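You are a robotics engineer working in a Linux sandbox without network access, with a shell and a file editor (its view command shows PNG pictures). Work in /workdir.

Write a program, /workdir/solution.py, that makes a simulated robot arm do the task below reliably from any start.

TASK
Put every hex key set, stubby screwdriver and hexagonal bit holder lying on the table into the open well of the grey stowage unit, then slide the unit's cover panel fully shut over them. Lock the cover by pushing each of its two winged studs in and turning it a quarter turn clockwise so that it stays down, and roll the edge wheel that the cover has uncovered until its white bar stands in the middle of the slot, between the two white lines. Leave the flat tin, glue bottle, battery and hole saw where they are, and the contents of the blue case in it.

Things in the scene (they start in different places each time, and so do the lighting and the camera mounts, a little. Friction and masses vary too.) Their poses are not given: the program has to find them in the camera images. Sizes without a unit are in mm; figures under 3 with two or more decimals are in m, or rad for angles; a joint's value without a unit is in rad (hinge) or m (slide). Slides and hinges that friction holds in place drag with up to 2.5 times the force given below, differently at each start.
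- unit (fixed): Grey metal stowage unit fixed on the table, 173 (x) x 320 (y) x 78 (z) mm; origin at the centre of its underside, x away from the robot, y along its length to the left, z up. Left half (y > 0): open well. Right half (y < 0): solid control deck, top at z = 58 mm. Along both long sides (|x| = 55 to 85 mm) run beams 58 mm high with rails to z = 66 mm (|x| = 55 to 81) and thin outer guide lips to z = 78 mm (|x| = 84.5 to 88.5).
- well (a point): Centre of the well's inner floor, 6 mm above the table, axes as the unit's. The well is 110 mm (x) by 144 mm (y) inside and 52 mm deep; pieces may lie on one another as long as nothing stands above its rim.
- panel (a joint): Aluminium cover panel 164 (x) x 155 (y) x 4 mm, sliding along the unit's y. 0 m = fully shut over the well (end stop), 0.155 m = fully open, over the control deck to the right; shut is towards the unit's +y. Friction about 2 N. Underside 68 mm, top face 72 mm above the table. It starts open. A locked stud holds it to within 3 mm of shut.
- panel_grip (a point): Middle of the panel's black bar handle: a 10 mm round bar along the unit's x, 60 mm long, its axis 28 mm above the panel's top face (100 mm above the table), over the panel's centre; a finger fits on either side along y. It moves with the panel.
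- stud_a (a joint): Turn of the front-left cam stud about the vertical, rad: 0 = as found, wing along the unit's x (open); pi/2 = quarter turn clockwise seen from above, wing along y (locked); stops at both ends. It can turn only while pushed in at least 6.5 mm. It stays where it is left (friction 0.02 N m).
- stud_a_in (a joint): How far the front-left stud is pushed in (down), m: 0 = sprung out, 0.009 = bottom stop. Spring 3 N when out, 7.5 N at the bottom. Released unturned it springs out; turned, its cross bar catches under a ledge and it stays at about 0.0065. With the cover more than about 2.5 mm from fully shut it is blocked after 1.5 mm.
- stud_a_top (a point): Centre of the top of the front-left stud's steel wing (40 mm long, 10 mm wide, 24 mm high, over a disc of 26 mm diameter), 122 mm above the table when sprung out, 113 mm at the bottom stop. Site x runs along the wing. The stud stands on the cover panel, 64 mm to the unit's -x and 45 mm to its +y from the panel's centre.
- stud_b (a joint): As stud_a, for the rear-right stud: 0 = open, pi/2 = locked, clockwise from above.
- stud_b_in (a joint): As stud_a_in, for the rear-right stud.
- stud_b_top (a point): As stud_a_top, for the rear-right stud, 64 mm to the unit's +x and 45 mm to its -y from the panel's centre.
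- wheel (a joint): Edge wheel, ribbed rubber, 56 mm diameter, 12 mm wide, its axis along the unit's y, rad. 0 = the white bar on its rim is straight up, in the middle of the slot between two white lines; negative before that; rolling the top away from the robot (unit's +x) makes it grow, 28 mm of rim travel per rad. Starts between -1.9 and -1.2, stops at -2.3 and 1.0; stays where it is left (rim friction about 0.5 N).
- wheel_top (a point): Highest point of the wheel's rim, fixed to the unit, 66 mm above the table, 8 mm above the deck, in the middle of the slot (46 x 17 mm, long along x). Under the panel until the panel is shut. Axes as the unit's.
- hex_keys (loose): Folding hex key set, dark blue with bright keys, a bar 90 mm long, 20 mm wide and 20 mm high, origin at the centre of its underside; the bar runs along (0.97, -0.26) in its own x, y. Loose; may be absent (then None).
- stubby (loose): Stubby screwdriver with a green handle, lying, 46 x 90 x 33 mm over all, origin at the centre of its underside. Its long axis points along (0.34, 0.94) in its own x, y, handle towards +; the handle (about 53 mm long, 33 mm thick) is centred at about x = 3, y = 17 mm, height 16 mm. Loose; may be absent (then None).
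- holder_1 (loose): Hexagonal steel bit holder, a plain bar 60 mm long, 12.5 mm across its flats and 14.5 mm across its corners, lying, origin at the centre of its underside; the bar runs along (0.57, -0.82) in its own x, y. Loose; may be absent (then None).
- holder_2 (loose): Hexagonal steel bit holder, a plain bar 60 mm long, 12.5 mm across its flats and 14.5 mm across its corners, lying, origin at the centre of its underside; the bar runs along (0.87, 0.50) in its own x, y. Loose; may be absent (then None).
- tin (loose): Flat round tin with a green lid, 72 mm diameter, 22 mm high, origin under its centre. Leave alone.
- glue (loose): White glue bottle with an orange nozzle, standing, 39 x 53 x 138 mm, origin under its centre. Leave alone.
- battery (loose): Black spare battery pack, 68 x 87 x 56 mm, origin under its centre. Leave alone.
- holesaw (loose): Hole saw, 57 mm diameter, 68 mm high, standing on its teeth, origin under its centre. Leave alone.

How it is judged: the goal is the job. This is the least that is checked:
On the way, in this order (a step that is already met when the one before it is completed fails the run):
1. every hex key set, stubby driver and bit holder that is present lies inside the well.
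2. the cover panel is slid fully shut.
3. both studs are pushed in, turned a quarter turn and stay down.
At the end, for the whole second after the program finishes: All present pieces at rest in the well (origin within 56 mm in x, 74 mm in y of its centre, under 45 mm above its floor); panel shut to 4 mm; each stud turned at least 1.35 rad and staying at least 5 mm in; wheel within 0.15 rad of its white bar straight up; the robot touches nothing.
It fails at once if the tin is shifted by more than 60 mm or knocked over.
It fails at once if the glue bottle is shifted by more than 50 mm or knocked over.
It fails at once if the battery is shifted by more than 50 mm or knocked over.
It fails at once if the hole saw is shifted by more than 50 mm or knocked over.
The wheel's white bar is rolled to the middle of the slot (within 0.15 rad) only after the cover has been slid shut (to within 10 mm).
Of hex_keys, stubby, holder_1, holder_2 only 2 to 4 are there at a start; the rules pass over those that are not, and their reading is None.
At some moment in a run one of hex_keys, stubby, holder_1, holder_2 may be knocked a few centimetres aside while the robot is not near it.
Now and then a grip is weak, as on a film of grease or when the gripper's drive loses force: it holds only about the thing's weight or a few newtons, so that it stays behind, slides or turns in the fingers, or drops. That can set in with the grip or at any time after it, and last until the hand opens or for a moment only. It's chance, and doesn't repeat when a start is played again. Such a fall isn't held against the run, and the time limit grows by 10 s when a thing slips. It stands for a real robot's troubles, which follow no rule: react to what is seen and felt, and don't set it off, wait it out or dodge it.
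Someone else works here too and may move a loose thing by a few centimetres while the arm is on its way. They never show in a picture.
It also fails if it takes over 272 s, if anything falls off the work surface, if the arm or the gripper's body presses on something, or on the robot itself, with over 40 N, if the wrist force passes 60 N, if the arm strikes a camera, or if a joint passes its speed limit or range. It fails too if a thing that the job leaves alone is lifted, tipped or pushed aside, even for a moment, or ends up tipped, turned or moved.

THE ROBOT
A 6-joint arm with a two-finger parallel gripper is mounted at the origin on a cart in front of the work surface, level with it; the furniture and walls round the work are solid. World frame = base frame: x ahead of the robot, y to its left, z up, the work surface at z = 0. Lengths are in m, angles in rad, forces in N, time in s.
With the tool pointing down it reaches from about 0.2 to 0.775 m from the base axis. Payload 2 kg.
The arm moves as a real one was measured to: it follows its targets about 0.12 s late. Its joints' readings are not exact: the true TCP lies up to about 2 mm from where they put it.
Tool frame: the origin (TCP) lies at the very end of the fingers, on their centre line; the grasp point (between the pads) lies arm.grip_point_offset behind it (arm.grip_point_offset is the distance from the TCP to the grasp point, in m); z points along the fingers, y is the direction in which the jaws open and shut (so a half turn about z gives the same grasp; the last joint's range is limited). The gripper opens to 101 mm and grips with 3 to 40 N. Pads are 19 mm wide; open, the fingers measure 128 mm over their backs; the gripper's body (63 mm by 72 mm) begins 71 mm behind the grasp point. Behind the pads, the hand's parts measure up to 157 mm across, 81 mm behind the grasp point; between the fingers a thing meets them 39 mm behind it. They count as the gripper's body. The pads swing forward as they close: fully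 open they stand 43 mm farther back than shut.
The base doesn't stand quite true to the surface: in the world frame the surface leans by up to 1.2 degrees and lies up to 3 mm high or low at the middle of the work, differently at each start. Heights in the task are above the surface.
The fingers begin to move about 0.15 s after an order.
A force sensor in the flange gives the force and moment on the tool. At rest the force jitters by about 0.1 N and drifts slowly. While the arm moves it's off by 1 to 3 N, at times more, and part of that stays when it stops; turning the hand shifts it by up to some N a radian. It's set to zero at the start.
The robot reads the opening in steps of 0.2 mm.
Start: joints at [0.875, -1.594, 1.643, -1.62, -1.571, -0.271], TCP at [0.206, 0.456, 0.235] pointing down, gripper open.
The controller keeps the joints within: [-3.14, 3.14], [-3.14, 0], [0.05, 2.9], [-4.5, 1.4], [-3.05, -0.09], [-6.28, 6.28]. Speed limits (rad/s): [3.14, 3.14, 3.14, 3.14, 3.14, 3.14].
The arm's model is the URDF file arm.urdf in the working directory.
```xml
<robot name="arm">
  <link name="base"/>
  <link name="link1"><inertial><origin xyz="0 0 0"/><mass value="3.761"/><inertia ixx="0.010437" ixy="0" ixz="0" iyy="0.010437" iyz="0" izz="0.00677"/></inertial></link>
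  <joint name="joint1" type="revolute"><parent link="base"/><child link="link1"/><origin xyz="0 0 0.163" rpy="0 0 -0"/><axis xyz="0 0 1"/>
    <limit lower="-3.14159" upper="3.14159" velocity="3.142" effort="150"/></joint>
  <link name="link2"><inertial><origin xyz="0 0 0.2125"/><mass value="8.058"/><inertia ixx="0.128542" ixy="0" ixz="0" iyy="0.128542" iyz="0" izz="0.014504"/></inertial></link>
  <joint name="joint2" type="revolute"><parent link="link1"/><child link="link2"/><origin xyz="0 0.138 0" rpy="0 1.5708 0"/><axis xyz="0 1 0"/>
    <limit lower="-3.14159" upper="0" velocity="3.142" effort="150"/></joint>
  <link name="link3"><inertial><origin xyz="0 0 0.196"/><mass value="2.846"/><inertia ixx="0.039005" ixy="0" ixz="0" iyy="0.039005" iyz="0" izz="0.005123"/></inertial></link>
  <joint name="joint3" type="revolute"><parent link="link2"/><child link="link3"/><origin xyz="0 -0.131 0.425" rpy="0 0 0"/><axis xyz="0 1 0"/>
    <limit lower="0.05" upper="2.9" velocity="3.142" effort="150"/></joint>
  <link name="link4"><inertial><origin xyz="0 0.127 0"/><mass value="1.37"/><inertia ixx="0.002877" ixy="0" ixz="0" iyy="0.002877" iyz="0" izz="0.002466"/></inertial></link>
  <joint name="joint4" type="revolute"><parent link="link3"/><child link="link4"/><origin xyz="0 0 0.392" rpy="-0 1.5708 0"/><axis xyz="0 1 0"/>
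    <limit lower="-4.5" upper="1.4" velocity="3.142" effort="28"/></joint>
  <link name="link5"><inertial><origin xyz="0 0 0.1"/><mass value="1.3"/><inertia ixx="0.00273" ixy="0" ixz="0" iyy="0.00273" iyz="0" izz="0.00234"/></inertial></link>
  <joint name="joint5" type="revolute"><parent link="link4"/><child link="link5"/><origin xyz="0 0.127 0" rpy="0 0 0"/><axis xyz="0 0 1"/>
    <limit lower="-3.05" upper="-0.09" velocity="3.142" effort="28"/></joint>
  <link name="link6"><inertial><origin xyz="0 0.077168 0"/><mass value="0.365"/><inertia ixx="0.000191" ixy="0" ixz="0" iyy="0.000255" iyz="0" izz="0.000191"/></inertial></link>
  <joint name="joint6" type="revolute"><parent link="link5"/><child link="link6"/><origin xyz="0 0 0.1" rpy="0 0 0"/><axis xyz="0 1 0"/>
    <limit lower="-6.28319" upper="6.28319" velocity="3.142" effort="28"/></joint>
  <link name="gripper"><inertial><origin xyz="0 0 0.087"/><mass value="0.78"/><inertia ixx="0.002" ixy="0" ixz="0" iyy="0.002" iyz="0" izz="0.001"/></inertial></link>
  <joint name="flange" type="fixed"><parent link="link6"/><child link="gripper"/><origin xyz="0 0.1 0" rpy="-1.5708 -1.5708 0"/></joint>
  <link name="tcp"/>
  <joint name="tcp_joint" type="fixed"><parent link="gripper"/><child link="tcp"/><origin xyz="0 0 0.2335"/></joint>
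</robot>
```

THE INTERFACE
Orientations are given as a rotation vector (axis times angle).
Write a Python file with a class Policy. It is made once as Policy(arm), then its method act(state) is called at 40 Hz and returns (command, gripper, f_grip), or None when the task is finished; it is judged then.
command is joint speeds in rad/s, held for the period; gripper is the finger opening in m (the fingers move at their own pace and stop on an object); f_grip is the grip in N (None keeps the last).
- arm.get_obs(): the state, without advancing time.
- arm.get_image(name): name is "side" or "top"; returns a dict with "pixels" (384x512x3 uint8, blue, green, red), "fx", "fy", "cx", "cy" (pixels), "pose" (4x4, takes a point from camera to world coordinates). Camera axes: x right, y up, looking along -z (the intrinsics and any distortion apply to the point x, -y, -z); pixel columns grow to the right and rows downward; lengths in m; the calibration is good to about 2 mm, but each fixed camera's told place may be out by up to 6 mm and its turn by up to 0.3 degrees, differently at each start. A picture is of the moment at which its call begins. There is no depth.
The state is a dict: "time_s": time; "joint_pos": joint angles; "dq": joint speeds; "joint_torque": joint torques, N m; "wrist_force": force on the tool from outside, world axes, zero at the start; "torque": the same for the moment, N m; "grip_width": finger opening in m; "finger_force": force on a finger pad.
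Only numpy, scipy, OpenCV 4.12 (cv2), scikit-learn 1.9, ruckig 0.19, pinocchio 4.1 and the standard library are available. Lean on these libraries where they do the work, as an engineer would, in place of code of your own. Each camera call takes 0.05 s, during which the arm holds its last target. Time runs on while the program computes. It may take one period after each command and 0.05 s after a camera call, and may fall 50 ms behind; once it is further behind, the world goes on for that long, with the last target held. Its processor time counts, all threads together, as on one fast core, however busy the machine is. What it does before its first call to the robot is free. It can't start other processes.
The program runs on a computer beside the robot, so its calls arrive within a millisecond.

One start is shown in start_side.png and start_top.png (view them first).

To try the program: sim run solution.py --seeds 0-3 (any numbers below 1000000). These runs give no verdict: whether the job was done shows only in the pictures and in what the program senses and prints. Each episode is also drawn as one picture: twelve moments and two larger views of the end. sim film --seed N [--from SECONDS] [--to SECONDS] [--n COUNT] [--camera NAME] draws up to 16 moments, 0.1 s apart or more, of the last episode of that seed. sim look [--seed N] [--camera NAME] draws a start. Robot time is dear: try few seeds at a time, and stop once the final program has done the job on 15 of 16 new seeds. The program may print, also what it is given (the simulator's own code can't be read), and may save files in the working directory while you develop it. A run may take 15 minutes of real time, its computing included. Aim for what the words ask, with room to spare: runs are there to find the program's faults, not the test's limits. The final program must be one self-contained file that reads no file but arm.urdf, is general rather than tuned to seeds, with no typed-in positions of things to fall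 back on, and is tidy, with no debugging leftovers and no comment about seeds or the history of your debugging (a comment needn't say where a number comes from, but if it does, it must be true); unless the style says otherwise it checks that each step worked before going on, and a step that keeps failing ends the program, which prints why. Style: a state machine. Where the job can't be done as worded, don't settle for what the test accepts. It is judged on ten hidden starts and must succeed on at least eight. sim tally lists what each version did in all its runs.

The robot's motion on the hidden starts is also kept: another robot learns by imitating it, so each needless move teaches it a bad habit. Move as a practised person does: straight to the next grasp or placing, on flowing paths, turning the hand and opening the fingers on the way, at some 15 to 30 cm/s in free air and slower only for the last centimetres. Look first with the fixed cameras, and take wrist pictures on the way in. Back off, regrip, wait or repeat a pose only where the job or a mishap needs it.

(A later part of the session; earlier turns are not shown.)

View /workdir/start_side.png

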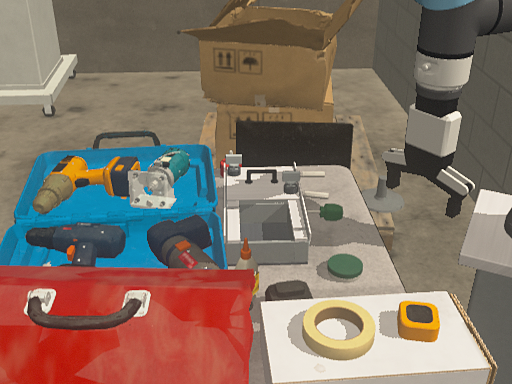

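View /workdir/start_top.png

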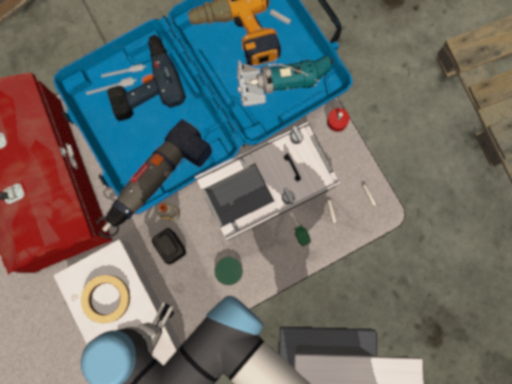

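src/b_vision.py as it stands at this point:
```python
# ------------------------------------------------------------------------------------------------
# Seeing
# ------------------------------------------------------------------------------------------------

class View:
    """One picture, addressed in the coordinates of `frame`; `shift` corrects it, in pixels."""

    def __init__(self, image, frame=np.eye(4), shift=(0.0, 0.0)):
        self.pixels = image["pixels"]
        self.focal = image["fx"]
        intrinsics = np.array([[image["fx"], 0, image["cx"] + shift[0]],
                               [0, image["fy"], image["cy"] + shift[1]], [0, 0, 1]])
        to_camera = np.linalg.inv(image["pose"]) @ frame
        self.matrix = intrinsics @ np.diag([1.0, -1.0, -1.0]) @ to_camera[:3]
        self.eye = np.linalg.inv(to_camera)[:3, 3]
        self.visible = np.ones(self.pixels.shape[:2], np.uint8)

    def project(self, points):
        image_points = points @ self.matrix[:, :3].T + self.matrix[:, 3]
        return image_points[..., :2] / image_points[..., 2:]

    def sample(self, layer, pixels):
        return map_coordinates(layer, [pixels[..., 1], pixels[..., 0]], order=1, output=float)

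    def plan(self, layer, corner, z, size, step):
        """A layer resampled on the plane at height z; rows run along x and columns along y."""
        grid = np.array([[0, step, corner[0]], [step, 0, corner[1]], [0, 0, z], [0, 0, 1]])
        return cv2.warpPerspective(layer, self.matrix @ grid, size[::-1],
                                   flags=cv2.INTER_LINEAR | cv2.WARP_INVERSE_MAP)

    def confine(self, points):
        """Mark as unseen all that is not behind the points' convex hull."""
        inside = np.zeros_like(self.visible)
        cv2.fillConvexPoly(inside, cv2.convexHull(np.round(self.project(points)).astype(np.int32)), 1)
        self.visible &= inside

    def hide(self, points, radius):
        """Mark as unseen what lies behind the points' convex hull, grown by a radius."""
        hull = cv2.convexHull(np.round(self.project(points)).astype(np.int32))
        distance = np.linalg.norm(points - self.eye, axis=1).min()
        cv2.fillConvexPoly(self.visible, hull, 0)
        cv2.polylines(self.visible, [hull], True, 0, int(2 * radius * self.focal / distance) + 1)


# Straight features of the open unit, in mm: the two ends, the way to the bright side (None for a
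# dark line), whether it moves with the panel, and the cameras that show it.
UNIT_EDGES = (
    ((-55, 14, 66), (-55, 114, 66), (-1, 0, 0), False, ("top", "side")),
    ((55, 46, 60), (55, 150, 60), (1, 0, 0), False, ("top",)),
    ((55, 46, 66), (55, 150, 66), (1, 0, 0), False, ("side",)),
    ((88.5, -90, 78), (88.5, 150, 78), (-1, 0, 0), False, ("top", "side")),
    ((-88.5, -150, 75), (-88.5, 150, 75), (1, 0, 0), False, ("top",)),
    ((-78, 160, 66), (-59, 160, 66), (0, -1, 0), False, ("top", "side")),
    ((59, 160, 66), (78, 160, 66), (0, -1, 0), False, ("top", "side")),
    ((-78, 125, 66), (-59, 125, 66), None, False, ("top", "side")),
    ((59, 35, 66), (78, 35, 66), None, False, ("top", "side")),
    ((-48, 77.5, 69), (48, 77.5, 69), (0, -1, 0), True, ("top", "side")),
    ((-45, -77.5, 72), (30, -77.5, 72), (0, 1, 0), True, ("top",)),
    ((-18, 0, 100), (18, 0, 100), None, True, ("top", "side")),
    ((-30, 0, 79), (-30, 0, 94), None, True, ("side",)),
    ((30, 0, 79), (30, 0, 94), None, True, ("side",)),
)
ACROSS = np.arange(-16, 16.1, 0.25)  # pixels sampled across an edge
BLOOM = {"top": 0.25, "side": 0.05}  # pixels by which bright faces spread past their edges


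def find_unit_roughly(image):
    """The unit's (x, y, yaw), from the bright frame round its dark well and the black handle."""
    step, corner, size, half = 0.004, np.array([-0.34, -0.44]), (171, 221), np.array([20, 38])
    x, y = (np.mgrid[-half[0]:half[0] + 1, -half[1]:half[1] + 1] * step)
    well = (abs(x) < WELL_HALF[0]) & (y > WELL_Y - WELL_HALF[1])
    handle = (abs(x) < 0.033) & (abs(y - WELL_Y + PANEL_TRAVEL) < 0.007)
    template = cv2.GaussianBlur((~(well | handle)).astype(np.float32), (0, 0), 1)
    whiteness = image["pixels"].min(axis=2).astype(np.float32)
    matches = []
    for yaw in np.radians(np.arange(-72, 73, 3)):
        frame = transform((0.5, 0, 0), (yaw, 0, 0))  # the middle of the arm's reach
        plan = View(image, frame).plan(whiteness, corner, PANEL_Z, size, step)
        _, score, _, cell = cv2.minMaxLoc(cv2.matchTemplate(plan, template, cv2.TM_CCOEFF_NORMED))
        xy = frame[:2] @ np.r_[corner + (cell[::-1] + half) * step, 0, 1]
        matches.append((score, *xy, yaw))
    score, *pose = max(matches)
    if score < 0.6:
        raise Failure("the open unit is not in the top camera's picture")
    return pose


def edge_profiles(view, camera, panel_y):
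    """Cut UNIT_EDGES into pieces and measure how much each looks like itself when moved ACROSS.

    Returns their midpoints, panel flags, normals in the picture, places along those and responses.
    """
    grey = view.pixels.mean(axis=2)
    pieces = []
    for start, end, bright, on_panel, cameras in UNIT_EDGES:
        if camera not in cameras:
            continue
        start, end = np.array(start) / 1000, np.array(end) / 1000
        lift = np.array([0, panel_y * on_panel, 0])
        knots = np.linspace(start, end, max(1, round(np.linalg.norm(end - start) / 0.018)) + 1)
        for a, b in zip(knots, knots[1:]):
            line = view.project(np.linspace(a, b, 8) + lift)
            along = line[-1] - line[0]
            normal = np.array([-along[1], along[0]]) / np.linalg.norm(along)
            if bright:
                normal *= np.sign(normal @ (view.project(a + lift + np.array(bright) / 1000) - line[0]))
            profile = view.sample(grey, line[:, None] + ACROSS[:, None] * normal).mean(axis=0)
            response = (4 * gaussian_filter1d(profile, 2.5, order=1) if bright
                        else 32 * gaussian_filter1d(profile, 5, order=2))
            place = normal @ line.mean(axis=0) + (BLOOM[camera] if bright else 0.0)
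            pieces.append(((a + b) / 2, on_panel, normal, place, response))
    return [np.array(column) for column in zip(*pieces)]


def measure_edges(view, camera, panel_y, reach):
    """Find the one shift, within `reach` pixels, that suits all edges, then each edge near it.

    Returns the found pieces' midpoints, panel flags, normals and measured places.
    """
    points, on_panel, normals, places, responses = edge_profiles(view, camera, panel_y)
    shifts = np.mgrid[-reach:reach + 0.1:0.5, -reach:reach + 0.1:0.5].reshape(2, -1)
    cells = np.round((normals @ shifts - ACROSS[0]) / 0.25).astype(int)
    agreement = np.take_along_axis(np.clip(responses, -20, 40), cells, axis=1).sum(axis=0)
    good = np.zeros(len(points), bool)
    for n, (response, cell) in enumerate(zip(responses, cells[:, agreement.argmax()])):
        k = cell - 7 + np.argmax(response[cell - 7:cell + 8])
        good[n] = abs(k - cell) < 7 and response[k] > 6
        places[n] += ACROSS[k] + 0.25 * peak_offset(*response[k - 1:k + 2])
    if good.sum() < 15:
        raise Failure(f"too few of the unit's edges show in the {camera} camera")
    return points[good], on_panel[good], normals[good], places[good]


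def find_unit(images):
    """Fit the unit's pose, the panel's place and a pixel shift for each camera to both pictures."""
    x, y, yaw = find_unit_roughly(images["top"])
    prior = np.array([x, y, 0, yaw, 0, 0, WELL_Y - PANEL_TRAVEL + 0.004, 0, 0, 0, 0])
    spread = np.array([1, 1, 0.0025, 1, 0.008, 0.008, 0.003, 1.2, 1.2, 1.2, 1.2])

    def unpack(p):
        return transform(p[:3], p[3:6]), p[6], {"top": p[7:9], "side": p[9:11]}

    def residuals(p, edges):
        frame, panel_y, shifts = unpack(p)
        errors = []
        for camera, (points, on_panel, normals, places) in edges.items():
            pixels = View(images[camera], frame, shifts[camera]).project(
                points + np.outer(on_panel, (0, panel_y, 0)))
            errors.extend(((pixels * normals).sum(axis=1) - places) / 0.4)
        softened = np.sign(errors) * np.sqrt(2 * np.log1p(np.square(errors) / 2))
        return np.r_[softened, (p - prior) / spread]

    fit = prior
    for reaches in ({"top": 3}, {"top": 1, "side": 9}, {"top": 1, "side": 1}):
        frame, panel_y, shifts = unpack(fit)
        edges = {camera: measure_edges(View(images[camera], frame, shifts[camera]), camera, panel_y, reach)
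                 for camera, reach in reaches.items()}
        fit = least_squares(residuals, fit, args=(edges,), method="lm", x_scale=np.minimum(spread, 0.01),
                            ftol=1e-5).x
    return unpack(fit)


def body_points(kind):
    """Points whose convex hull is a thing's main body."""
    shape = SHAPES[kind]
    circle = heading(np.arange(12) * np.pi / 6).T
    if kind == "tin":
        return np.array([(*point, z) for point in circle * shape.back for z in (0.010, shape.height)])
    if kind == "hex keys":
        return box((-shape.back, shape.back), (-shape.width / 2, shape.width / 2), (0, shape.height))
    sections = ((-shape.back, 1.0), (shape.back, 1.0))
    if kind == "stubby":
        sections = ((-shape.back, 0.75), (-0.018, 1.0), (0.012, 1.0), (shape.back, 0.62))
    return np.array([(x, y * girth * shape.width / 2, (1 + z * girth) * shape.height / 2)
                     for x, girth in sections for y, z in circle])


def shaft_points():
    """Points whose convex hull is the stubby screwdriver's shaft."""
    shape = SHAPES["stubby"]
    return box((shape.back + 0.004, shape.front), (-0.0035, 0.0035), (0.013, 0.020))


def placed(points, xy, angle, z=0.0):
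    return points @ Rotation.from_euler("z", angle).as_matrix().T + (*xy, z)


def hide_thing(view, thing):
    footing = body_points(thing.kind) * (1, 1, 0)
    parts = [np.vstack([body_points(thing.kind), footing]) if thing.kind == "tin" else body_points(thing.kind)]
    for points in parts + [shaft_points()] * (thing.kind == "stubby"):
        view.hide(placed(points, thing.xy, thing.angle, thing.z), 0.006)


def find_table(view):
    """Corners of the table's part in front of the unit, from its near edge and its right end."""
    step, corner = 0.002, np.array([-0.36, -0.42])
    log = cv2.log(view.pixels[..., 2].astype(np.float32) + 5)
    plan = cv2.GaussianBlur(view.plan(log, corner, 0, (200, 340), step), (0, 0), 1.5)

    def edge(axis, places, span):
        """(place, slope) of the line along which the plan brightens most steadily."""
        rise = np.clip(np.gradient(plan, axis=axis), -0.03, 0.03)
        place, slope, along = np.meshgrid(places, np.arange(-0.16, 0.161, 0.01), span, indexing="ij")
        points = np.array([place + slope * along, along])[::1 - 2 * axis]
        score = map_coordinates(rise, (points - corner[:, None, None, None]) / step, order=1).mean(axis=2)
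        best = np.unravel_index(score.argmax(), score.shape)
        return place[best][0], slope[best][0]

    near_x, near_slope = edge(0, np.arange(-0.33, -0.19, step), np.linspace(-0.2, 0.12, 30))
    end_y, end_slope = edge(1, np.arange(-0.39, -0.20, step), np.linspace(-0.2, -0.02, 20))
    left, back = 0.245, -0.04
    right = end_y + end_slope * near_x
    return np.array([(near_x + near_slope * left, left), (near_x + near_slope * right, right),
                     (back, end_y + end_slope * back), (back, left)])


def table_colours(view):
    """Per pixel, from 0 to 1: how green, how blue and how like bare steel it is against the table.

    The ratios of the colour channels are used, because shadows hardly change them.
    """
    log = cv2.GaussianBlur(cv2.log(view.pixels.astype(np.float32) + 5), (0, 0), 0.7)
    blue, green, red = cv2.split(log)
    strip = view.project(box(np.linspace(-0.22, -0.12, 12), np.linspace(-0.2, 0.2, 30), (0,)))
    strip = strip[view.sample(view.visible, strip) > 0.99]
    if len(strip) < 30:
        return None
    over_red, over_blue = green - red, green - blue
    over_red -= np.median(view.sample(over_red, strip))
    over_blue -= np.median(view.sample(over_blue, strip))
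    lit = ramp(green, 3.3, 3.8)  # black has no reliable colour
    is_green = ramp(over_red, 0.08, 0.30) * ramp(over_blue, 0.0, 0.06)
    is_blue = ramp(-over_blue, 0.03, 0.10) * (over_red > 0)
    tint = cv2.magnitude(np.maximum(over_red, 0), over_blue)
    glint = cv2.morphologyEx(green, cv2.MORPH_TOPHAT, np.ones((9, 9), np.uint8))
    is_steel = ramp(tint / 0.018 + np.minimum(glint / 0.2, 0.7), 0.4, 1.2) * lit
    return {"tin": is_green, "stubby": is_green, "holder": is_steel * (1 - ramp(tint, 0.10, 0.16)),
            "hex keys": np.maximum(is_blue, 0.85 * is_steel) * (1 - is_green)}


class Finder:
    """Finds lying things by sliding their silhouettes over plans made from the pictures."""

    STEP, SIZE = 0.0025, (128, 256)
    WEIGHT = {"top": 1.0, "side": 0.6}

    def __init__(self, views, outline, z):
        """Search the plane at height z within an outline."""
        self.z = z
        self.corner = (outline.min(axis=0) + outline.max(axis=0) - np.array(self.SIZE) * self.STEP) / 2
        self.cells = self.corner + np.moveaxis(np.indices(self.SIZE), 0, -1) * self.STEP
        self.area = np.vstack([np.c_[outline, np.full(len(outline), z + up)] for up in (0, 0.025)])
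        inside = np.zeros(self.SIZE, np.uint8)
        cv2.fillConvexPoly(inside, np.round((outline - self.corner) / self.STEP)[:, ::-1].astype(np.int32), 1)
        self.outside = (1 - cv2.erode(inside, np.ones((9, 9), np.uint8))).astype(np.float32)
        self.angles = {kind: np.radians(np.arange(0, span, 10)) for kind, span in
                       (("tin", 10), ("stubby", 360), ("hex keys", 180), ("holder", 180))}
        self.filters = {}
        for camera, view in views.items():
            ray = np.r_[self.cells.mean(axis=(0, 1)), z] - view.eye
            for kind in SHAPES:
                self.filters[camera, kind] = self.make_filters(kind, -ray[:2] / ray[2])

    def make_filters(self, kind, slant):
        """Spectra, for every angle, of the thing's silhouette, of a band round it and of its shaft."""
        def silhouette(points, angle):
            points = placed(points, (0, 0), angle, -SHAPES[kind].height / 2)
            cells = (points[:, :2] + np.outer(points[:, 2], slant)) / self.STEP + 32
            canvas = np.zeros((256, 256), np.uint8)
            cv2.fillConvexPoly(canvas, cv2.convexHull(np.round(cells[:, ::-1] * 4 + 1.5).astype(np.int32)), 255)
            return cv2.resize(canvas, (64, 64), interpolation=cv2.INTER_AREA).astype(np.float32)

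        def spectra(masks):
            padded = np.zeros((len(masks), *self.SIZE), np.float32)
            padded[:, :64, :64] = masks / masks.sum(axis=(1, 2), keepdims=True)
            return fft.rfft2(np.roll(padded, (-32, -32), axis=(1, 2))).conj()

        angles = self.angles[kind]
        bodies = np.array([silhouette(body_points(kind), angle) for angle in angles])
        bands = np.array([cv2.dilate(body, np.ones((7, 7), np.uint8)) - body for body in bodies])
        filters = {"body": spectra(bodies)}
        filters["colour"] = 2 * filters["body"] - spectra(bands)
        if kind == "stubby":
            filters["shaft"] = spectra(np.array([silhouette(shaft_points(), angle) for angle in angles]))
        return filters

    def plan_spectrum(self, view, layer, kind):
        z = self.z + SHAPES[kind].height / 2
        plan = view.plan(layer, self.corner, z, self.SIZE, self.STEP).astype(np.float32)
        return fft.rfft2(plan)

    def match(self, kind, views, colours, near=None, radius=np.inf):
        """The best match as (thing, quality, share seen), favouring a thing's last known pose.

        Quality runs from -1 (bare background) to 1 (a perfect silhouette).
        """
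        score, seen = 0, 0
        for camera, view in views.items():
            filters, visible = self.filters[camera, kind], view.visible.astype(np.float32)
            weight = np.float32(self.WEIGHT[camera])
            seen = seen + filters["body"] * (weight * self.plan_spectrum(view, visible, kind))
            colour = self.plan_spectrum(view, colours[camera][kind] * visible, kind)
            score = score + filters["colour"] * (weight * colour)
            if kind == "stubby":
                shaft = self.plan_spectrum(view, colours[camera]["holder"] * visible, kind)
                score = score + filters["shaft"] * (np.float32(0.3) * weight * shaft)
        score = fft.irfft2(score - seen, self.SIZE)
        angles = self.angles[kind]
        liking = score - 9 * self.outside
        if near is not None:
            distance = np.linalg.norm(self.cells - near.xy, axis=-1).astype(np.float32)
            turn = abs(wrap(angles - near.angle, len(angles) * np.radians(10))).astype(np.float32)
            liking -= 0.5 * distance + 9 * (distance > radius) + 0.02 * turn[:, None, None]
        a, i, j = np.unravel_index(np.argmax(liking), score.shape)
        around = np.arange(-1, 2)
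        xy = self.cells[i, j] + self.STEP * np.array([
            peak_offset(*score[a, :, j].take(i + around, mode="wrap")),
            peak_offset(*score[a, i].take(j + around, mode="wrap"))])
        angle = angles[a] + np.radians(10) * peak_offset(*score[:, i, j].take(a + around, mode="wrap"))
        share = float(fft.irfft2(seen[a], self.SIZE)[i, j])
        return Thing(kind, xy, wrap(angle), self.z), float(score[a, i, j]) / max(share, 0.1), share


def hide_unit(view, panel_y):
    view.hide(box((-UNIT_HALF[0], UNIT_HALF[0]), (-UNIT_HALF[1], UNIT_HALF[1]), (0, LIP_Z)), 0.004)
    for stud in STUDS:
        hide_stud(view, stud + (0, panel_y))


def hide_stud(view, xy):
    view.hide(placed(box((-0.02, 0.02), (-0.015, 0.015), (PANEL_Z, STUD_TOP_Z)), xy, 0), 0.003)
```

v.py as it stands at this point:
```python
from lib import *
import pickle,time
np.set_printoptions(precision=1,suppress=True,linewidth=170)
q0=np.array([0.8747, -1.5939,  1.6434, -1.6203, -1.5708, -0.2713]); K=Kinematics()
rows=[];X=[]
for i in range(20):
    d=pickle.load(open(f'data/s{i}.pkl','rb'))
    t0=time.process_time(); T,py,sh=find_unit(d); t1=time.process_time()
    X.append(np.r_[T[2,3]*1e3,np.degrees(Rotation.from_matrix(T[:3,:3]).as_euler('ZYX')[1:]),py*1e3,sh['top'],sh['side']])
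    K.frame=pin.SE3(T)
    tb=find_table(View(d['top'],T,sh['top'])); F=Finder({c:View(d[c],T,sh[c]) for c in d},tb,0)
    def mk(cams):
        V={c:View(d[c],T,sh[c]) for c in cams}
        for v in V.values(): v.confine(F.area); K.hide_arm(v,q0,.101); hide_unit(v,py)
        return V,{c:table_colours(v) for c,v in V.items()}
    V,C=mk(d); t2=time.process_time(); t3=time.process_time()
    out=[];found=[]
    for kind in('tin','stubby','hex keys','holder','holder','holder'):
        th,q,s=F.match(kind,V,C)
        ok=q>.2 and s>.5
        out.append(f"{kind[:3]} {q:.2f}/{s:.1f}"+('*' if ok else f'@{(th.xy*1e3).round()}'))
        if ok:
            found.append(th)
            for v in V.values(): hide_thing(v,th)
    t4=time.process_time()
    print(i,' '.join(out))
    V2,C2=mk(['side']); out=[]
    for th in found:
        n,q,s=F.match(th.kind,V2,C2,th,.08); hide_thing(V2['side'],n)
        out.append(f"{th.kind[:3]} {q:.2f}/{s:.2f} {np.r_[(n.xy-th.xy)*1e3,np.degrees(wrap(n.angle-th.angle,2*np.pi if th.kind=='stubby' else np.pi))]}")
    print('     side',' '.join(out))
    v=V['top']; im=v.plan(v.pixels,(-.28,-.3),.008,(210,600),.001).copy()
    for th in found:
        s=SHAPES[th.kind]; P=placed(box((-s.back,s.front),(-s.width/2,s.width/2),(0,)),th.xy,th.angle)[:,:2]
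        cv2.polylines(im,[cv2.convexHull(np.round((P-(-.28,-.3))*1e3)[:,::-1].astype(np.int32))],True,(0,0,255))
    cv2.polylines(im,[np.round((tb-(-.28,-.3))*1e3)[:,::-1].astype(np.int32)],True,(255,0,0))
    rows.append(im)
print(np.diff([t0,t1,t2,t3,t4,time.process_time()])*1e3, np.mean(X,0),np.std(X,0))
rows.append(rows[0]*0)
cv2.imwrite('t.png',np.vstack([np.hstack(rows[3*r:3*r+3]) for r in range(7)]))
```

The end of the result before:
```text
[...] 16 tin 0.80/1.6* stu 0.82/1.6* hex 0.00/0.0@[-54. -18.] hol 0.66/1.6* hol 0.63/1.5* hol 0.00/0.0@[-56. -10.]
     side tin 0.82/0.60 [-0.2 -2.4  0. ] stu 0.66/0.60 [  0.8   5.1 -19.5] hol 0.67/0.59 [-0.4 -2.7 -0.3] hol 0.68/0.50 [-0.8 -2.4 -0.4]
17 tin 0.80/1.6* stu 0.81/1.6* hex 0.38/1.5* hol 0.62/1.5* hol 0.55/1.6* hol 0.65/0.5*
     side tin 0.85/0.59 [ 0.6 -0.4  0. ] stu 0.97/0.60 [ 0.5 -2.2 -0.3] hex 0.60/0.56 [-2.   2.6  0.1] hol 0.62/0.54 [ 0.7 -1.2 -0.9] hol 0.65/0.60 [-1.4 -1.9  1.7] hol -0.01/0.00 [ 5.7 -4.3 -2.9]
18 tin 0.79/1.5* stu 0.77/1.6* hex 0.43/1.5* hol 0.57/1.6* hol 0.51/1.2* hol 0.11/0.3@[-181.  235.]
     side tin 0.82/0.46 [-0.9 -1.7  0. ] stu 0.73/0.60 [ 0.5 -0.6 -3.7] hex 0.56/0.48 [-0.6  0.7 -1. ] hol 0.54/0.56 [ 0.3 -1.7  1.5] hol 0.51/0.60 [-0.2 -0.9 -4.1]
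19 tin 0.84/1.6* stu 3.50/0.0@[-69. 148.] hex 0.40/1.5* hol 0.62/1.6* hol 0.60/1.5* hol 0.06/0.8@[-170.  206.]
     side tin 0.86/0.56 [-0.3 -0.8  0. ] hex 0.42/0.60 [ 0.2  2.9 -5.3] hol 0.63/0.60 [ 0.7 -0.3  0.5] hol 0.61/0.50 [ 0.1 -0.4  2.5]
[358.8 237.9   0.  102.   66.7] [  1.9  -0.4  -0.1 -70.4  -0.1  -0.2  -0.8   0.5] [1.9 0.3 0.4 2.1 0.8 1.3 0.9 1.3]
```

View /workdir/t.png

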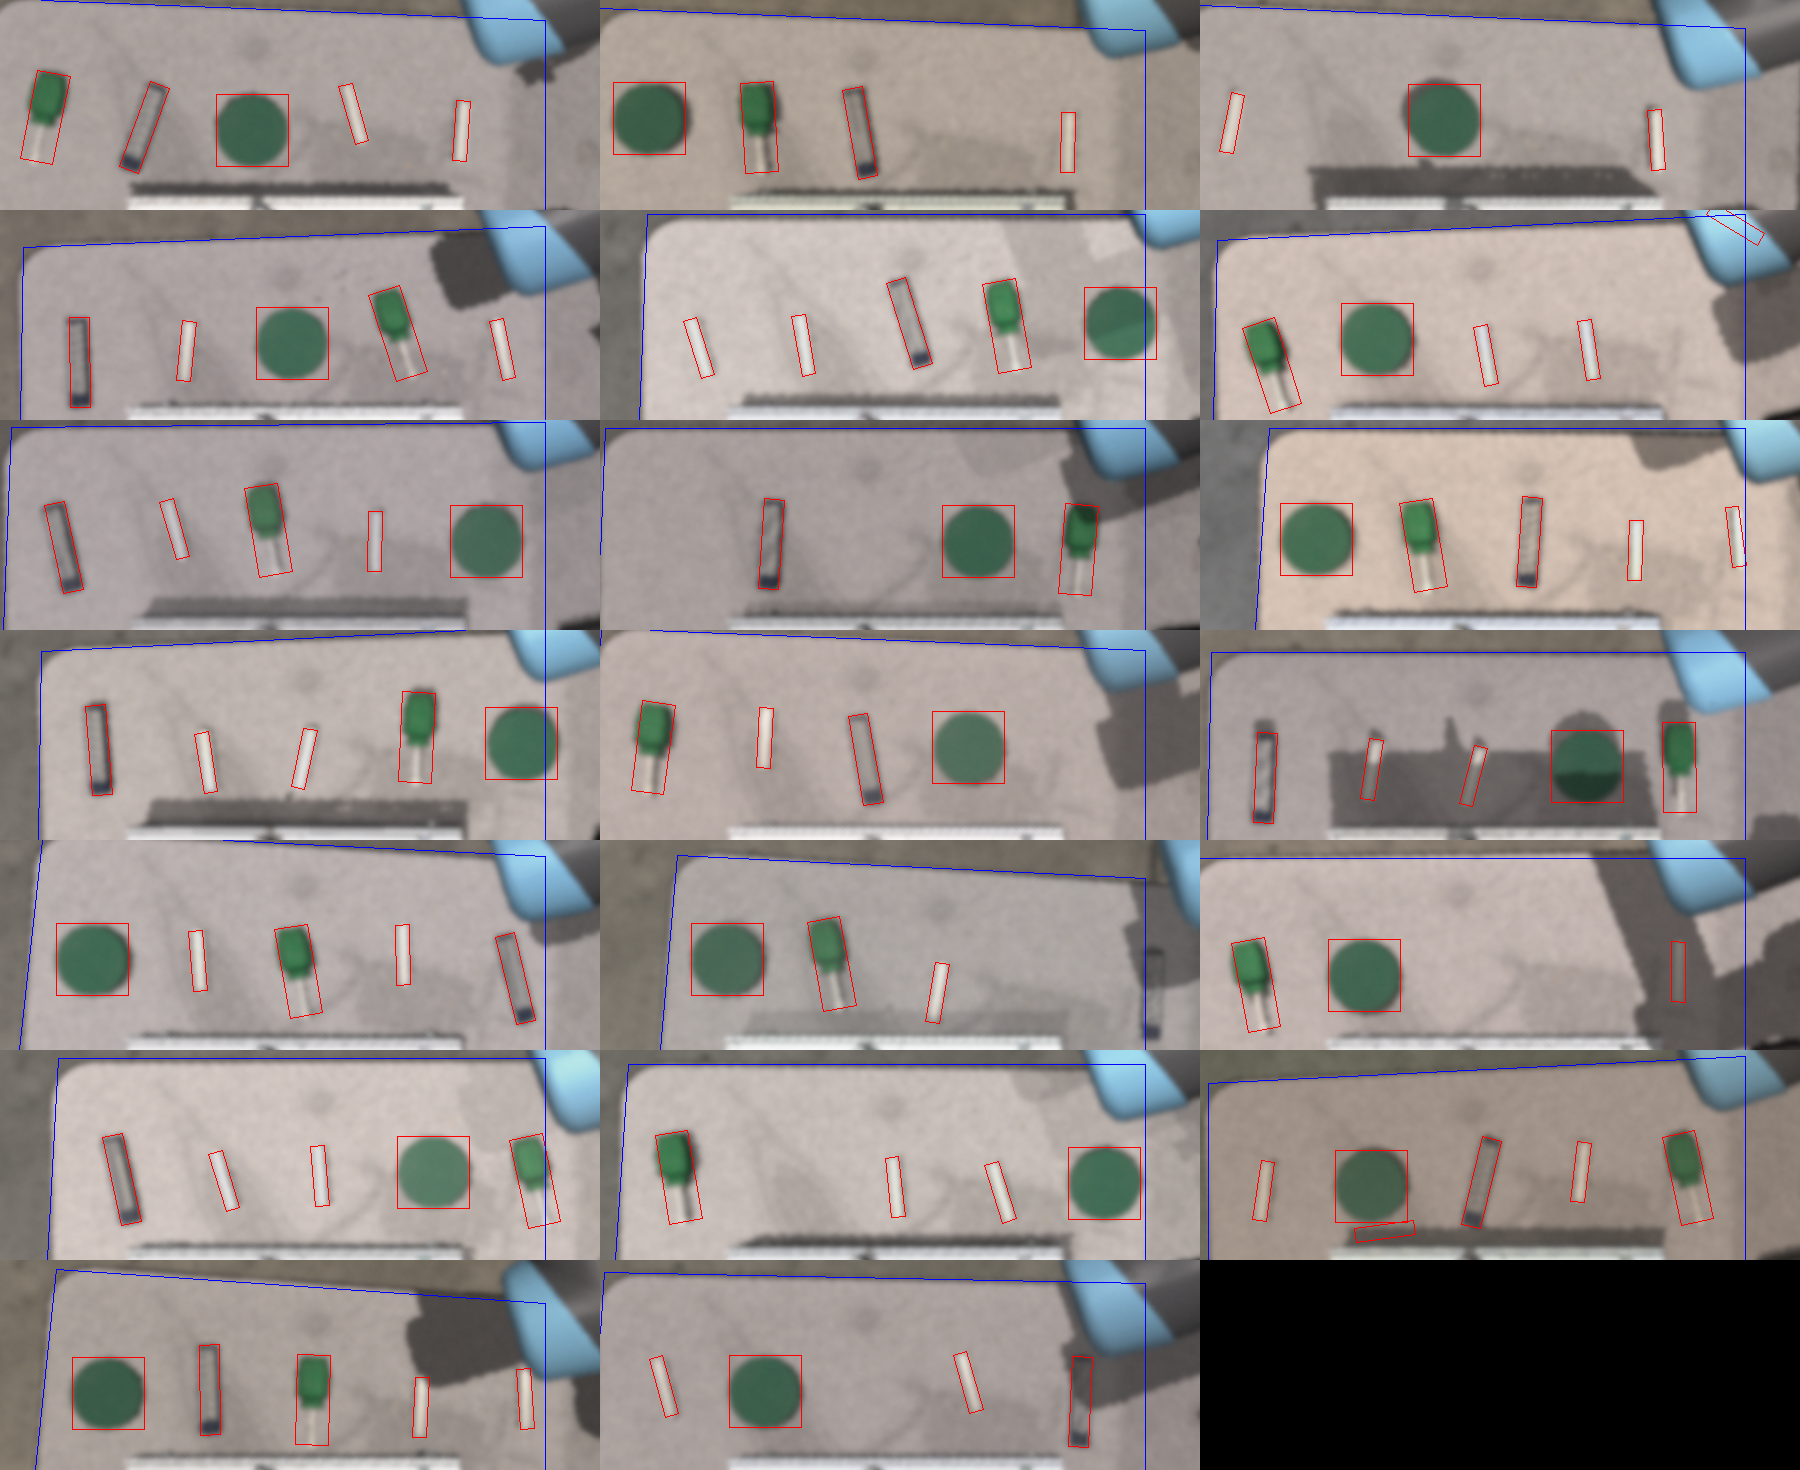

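```bash
cd /workdir; python3 - <<'E'
s=open('src/b_vision.py').read()
s=s.replace("left, back = 0.245, -0.04","left, back = end_y + 0.56, -0.04")
s=s.replace("for up in (0, 0.025)","for up in (0, 0.035)")
s=s.replace('''            "hex keys": np.maximum(is_blue, 0.85 * is_steel) * (1 - is_green)}''','''            "hex keys": np.maximum(is_blue, is_steel) * (1 - is_green)}''')
s=s.replace('''        for camera, view in views.items():
            ray = np.r_[self.cells.mean(axis=(0, 1)), z] - view.eye
            for kind in SHAPES:
                self.filters[camera, kind] = self.make_filters(kind, -ray[:2] / ray[2])

    def make_filters(self, kind, slant):
        """Spectra, for every angle, of the thing's silhouette, of a band round it and of its shaft."""
''','''        for camera, view in views.items():
            for kind in SHAPES:
                self.make_filters(camera, view, kind, outline.mean(axis=0))

    def make_filters(self, camera, view, kind, xy):
        """Spectra, for every angle, of a thing's silhouette near xy, of a band round it and of its shaft."""
        slant = (xy - view.eye[:2]) / (view.eye[2] - self.z)

''').replace("        return filters\n","        self.filters[camera, kind] = filters\n")
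open('src/b_vision.py','w').write(s)
v=open('v.py').read()
v=v.replace("s>.5","s>.8").replace("        n,q,s=F.match(","        F.make_filters('side',V2['side'],th.kind,th.xy); n,q,s=F.match(")
v=v.replace("    rows.append(im)","""    if i in(3,6,12,13,19,7): rows.append(np.hstack([im]+[cv2.cvtColor((V[c].plan(C[c]['hex keys'].astype(np.float32),(-.28,-.3),.01,(210,600),.001)*255).astype(np.uint8),cv2.COLOR_GRAY2BGR) for c in('top','side')]))""")
v=v[:v.index('rows.append(rows[0]*0)')]+"print(np.array(X));cv2.imwrite('t.png',np.vstack(rows))"
open('v.py','w').write(v)
E
cat src/a_head.py src/b_vision.py src/c_arm.py > lib.py; OMP_NUM_THREADS=1 python3 v.py | cut -c1-170
```

View /workdir/t.png

```text
0 tin 0.81/1.6* stu 0.89/1.6* hex 0.72/1.5* hol 0.60/1.6* hol 0.55/1.6* hol 0.03/0.5@[-252.  222.]
     side tin 0.86/0.58 [ 0.1 -1.1  0. ] stu 0.89/0.60 [ 0.3 -4.5  0.5] hex 0.71/0.51 [-0.9  3.  -0.8] hol 0.69/0.60 [-1.2 -2.5 -0.1] hol 0.64/0.60 [-1.9 -3.3 -0.2]
1 tin 0.80/1.6* stu 0.85/1.6* hex 0.64/1.4* hol 0.53/1.6* hol 0.07/0.4@[-154. -296.] hol 0.07/0.4@[-154. -296.]
     side tin 0.82/0.58 [-1.2 -2.3  0. ] stu 0.82/0.60 [-0.3 -2.  -4.4] hex 0.67/0.46 [-3.3 -0.7 -0.9] hol 0.58/0.60 [-2.6 -3.8  1. ]
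2 tin 0.83/1.6* stu 3.00/0.0@[-69. 150.] hex 0.00/1.3@[-124.  153.] hol 0.61/1.6* hol 0.54/1.6* hol 0.00/0.0@[ -61. -108.]
     side tin 0.86/0.60 [ 0.3 -1.1  0. ] hol 0.64/0.60 [-1.2 -5.3  2.7] hol 0.65/0.60 [-0.3 -2.3 -2.2]
3 tin 0.82/1.6* stu 0.86/1.6* hex 0.49/1.4* hol 0.59/1.6* hol 0.56/1.6* hol 0.24/0.5@[-256.  271.]
     side tin 0.84/0.60 [0.1 0.4 0. ] stu 0.85/0.60 [ 0.   3.8 -6. ] hex 0.63/0.38 [-2.5  3.5 -1. ] hol 0.58/0.56 [-0.6 -0.5  1.6] hol 0.53/0.60 [-1.  -0.2  0.1]
4 tin 0.72/1.6* stu 0.86/1.6* hex 0.55/1.6* hol 0.66/1.6* hol 0.64/1.5* hol 0.15/1.4@[-267. -244.]
     side tin 0.72/0.60 [-1.  -6.1  0. ] stu 0.85/0.60 [-0.2 -5.  -0.5] hex 0.54/0.60 [ 1.3 -1.  -1.7] hol 0.65/0.57 [-0.3 -2.8  1. ] hol 0.61/0.50 [-1.7 -3.9  3.7]
5 tin 0.82/1.6* stu 0.80/1.6* hex 0.20/1.1@[-121.  -12.] hol 0.70/1.6* hol 0.73/1.5* hol 0.39/0.5@[-270.  260.]
     side tin 0.82/0.60 [1.3 2.4 0. ] stu 0.70/0.57 [  0.3   1.7 -28.2] hol 0.67/0.60 [ 0.2 -0.8  1. ] hol 0.64/0.50 [0.5 0.2 1.1]
6 tin 0.79/1.6* stu 0.79/1.6* hex 0.43/1.5* hol 0.60/1.6* hol 0.55/1.6* hol 0.03/0.5@[-271.  252.]
     side tin 0.87/0.60 [-0.3 -4.   0. ] stu 0.84/0.60 [-0.2  1.4 -6.2] hex 0.59/0.53 [-5.3  2.6  4.3] hol 0.62/0.60 [-0.2 -0.   1.6] hol 0.68/0.60 [-1.4 -2.6  1.1]
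7 tin 0.72/1.6* stu 0.76/1.6* hex 0.52/1.6* hol 0.23/0.1@[ -82. -150.] hol 0.23/0.1@[ -82. -150.] hol 0.23/0.1@[ -82. -150.]
     side tin 0.59/0.60 [-0.2 -2.   0. ] stu 0.67/0.60 [-0.1 -4.3  1.8] hex 0.65/0.56 [0.3 4.6 0.5]
8 tin 0.75/1.6* stu 0.90/1.6* hex 0.64/1.6* hol 0.59/1.6* hol 0.55/1.6* hol 0.05/0.3@[-178. -224.]
     side tin 0.76/0.60 [-0.5 -3.3  0. ] stu 0.89/0.60 [ -0.4  -1.1 -10.5] hex 0.75/0.55 [-1.2 -0.8  0.2] hol 0.66/0.60 [-1.4 -3.2  1.8] hol 0.65/0.60 [-2.1 -3.5  1.9]
9 tin 0.69/1.6* stu 0.80/1.6* hex 0.58/1.6* hol 0.54/1.6* hol 0.50/1.6* hol 0.29/0.5@[-277.  289.]
     side tin 0.70/0.60 [-1.3 -8.6  0. ] stu 0.85/0.60 [-0.5 -5.  -2.9] hex 0.63/0.58 [-1.5 -2.4  2.2] hol 0.56/0.60 [-1.6 -5.5  1.1] hol 0.56/0.60 [-1.6 -5.1 -0.1]
10 tin 0.69/1.6* stu 0.83/1.6* hex 0.63/1.5* hol 0.63/1.6* hol 0.00/1.3@[-272. -290.] hol 0.00/1.3@[-272. -290.]
     side tin 0.67/0.60 [-1.3 -3.4  0. ] stu 0.86/0.60 [-0.1 -2.5 -2.7] hex 0.61/0.49 [-1.9  0.9 -0.7] hol 0.62/0.60 [-0.7 -1.5  4.1]
11 tin 0.68/1.6* stu 1.00/1.5* hex 0.58/1.3* hol 0.68/1.5* hol 0.58/1.4* hol 0.28/0.5@[-250.  258.]
     side tin 0.45/0.59 [-1.2 -2.8  0. ] stu 0.94/0.60 [ 0.4 -2.7 -2.2] hex 0.49/0.42 [-14.2   0.4   4.1] hol 0.65/0.53 [-2.  -1.1  1.3] hol 0.49/0.53 [-8.2 -1.   6.4]
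12 tin 0.75/1.6* stu 0.84/1.6* hex 0.50/1.5* hol 0.60/1.6* hol 0.54/1.6* hol 0.00/0.0@[-67.  99.]
     side tin 0.83/0.56 [-0.9 -4.8  0. ] stu 0.76/0.60 [ 0.3 -0.5 -6.6] hex 0.56/0.60 [-0.8  2.7 -0.9] hol 0.68/0.60 [-0.7 -1.3 -0.3] hol 0.59/0.60 [-0.3 -3.1  2.3]
13 tin 0.77/1.5* stu 0.85/1.6* hex 0.46/1.6* hol 0.60/1.3* hol 0.08/0.4@[-174. -216.] hol 0.08/0.4@[-174. -216.]
     side tin 0.85/0.56 [-1.  -1.5  0. ] stu 0.83/0.59 [-0.4 -1.6 -4.9] hex 0.52/0.60 [-0.5  0.5 -1.5] hol 0.57/0.31 [-1.6 -3.1 -3.5]
14 tin 0.82/1.6* stu 0.81/1.6* hex 0.06/1.0@[-252. -299.] hol 0.56/1.6* hol 0.00/0.0@[-51.  65.] hol 0.00/0.0@[-51.  65.]
     side tin 0.86/0.56 [-0.9 -1.4  0. ] stu 0.70/0.59 [ -0.3  -3.7 -14.4] hol 0.52/0.60 [ 0.5 -1.4  1.5]
15 tin 0.79/1.6* stu 0.87/1.5* hex 0.61/1.5* hol 0.67/1.6* hol 0.56/1.6* hol 0.00/0.0@[-56. 120.]
     side tin 0.85/0.60 [-0.1 -2.   0. ] stu 0.85/0.60 [ 1.2 -2.1 -2.1] hex 0.66/0.50 [-1.6  4.   0.2] hol 0.69/0.60 [1.9 1.6 1.1] hol 0.49/0.60 [-1.  -1.1  1.3]
16 tin 0.80/1.6* stu 0.82/1.6* hex 0.14/1.2@[-123.  104.] hol 0.65/1.6* hol 0.61/1.5* hol 0.00/0.0@[-58. 105.]
     side tin 0.87/0.60 [-0.2 -3.5  0. ] stu 0.72/0.60 [ -0.2   0.7 -11. ] hol 0.66/0.60 [-2.7 -3.7 -0.5] hol 0.67/0.50 [-0.9 -2.4  1. ]
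17 tin 0.79/1.6* stu 0.80/1.6* hex 0.54/1.5* hol 0.61/1.5* hol 0.57/1.6* hol 0.65/0.5@[ -99. -116.]
     side tin 0.84/0.59 [0.8 0.7 0. ] stu 0.85/0.60 [ 0.8 -1.7 -3.6] hex 0.68/0.57 [-2.9  2.5  0.4] hol 0.64/0.52 [ 0.3 -0.9  1.6] hol 0.68/0.60 [-2.1 -2.2  3.4]
18 tin 0.80/1.5* stu 0.77/1.6* hex 0.62/1.5* hol 0.58/1.6* hol 0.56/1.2* hol 0.05/0.6@[-224.  268.]
     side tin 0.83/0.46 [-0.5 -0.5  0. ] stu 0.72/0.60 [ 0.8  1.5 -9.7] hex 0.69/0.48 [-1.1  0.4 -2.7] hol 0.56/0.56 [-0.6 -1.5  3.3] hol 0.55/0.60 [ 0.  -0.8  0.1]
19 tin 0.84/1.6* stu 3.47/0.0@[-69. 148.] hex 0.55/1.5* hol 0.61/1.6* hol 0.61/1.5* hol 0.13/0.5@[-248.  240.]
     side tin 0.85/0.56 [-0.5  0.   0. ] hex 0.56/0.60 [ 0.4  2.6 -6.3] hol 0.64/0.60 [-1.3 -1.8  0.2] hol 0.61/0.50 [-0.4 -0.7  3.9]
[219.4 149.5   0.   69.1  95.5] [  1.9  -0.4  -0.1 -70.4  -0.1  -0.2  -0.8   0.5] [1.9 0.3 0.4 2.1 0.8 1.3 0.9 1.3]
[[  2.9  -0.5   0.3 -74.    0.3  -2.4  -0.5   3.5]
 [  2.1   0.    0.2 -71.3  -1.5   0.4   0.1  -1. ]
 [  1.   -1.    0.6 -70.    0.9  -0.3  -1.5   2.7]
 [  1.5  -0.8  -0.8 -72.2  -0.1   0.1  -0.4   0.1]
 [  0.5   0.    0.2 -68.7   0.1   0.9  -1.5   0.4]
 [ -0.   -0.4   0.1 -70.7  -0.5  -0.1  -0.7   0.2]
 [  5.1  -0.2  -0.2 -72.    1.3  -0.4  -0.5   0.3]
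 [  4.4  -0.8  -0.1 -72.5   0.4  -0.6  -0.8   0.5]
 [  4.2  -0.   -0.1 -70.   -0.9  -0.6   0.2  -0.9]
 [ -1.8  -0.4  -0.1 -69.1   1.2  -2.   -0.6   3.4]
 [  1.2   0.    0.4 -67.    0.9  -0.4  -1.1   1.2]
 [  1.1  -0.5  -0.6 -71.6   0.8   3.8  -3.8  -0.5]
 [  1.7  -0.4  -0.5 -70.   -0.   -0.3  -1.1  -0.5]
 [  3.    0.1   0.4 -70.   -0.5  -2.3   0.6   0.7]
 [  1.   -0.6  -0.6 -71.5  -1.    0.9  -1.   -0.3]
 [ -1.2  -0.6   0.1 -68.8  -0.5  -1.1   0.4   1.3]
 [  4.5  -0.4  -0.4 -74.    0.5   1.   -1.5  -0.7]
 [  4.8  -0.6   0.2 -69.1  -1.4   0.2  -0.8  -1.3]
 [  0.5  -0.8  -0.3 -70.2  -0.4  -0.7  -0.1   0.2]
 [  0.8  -0.9   0.  -65.   -1.3   0.5  -0.5  -0.2]]
```

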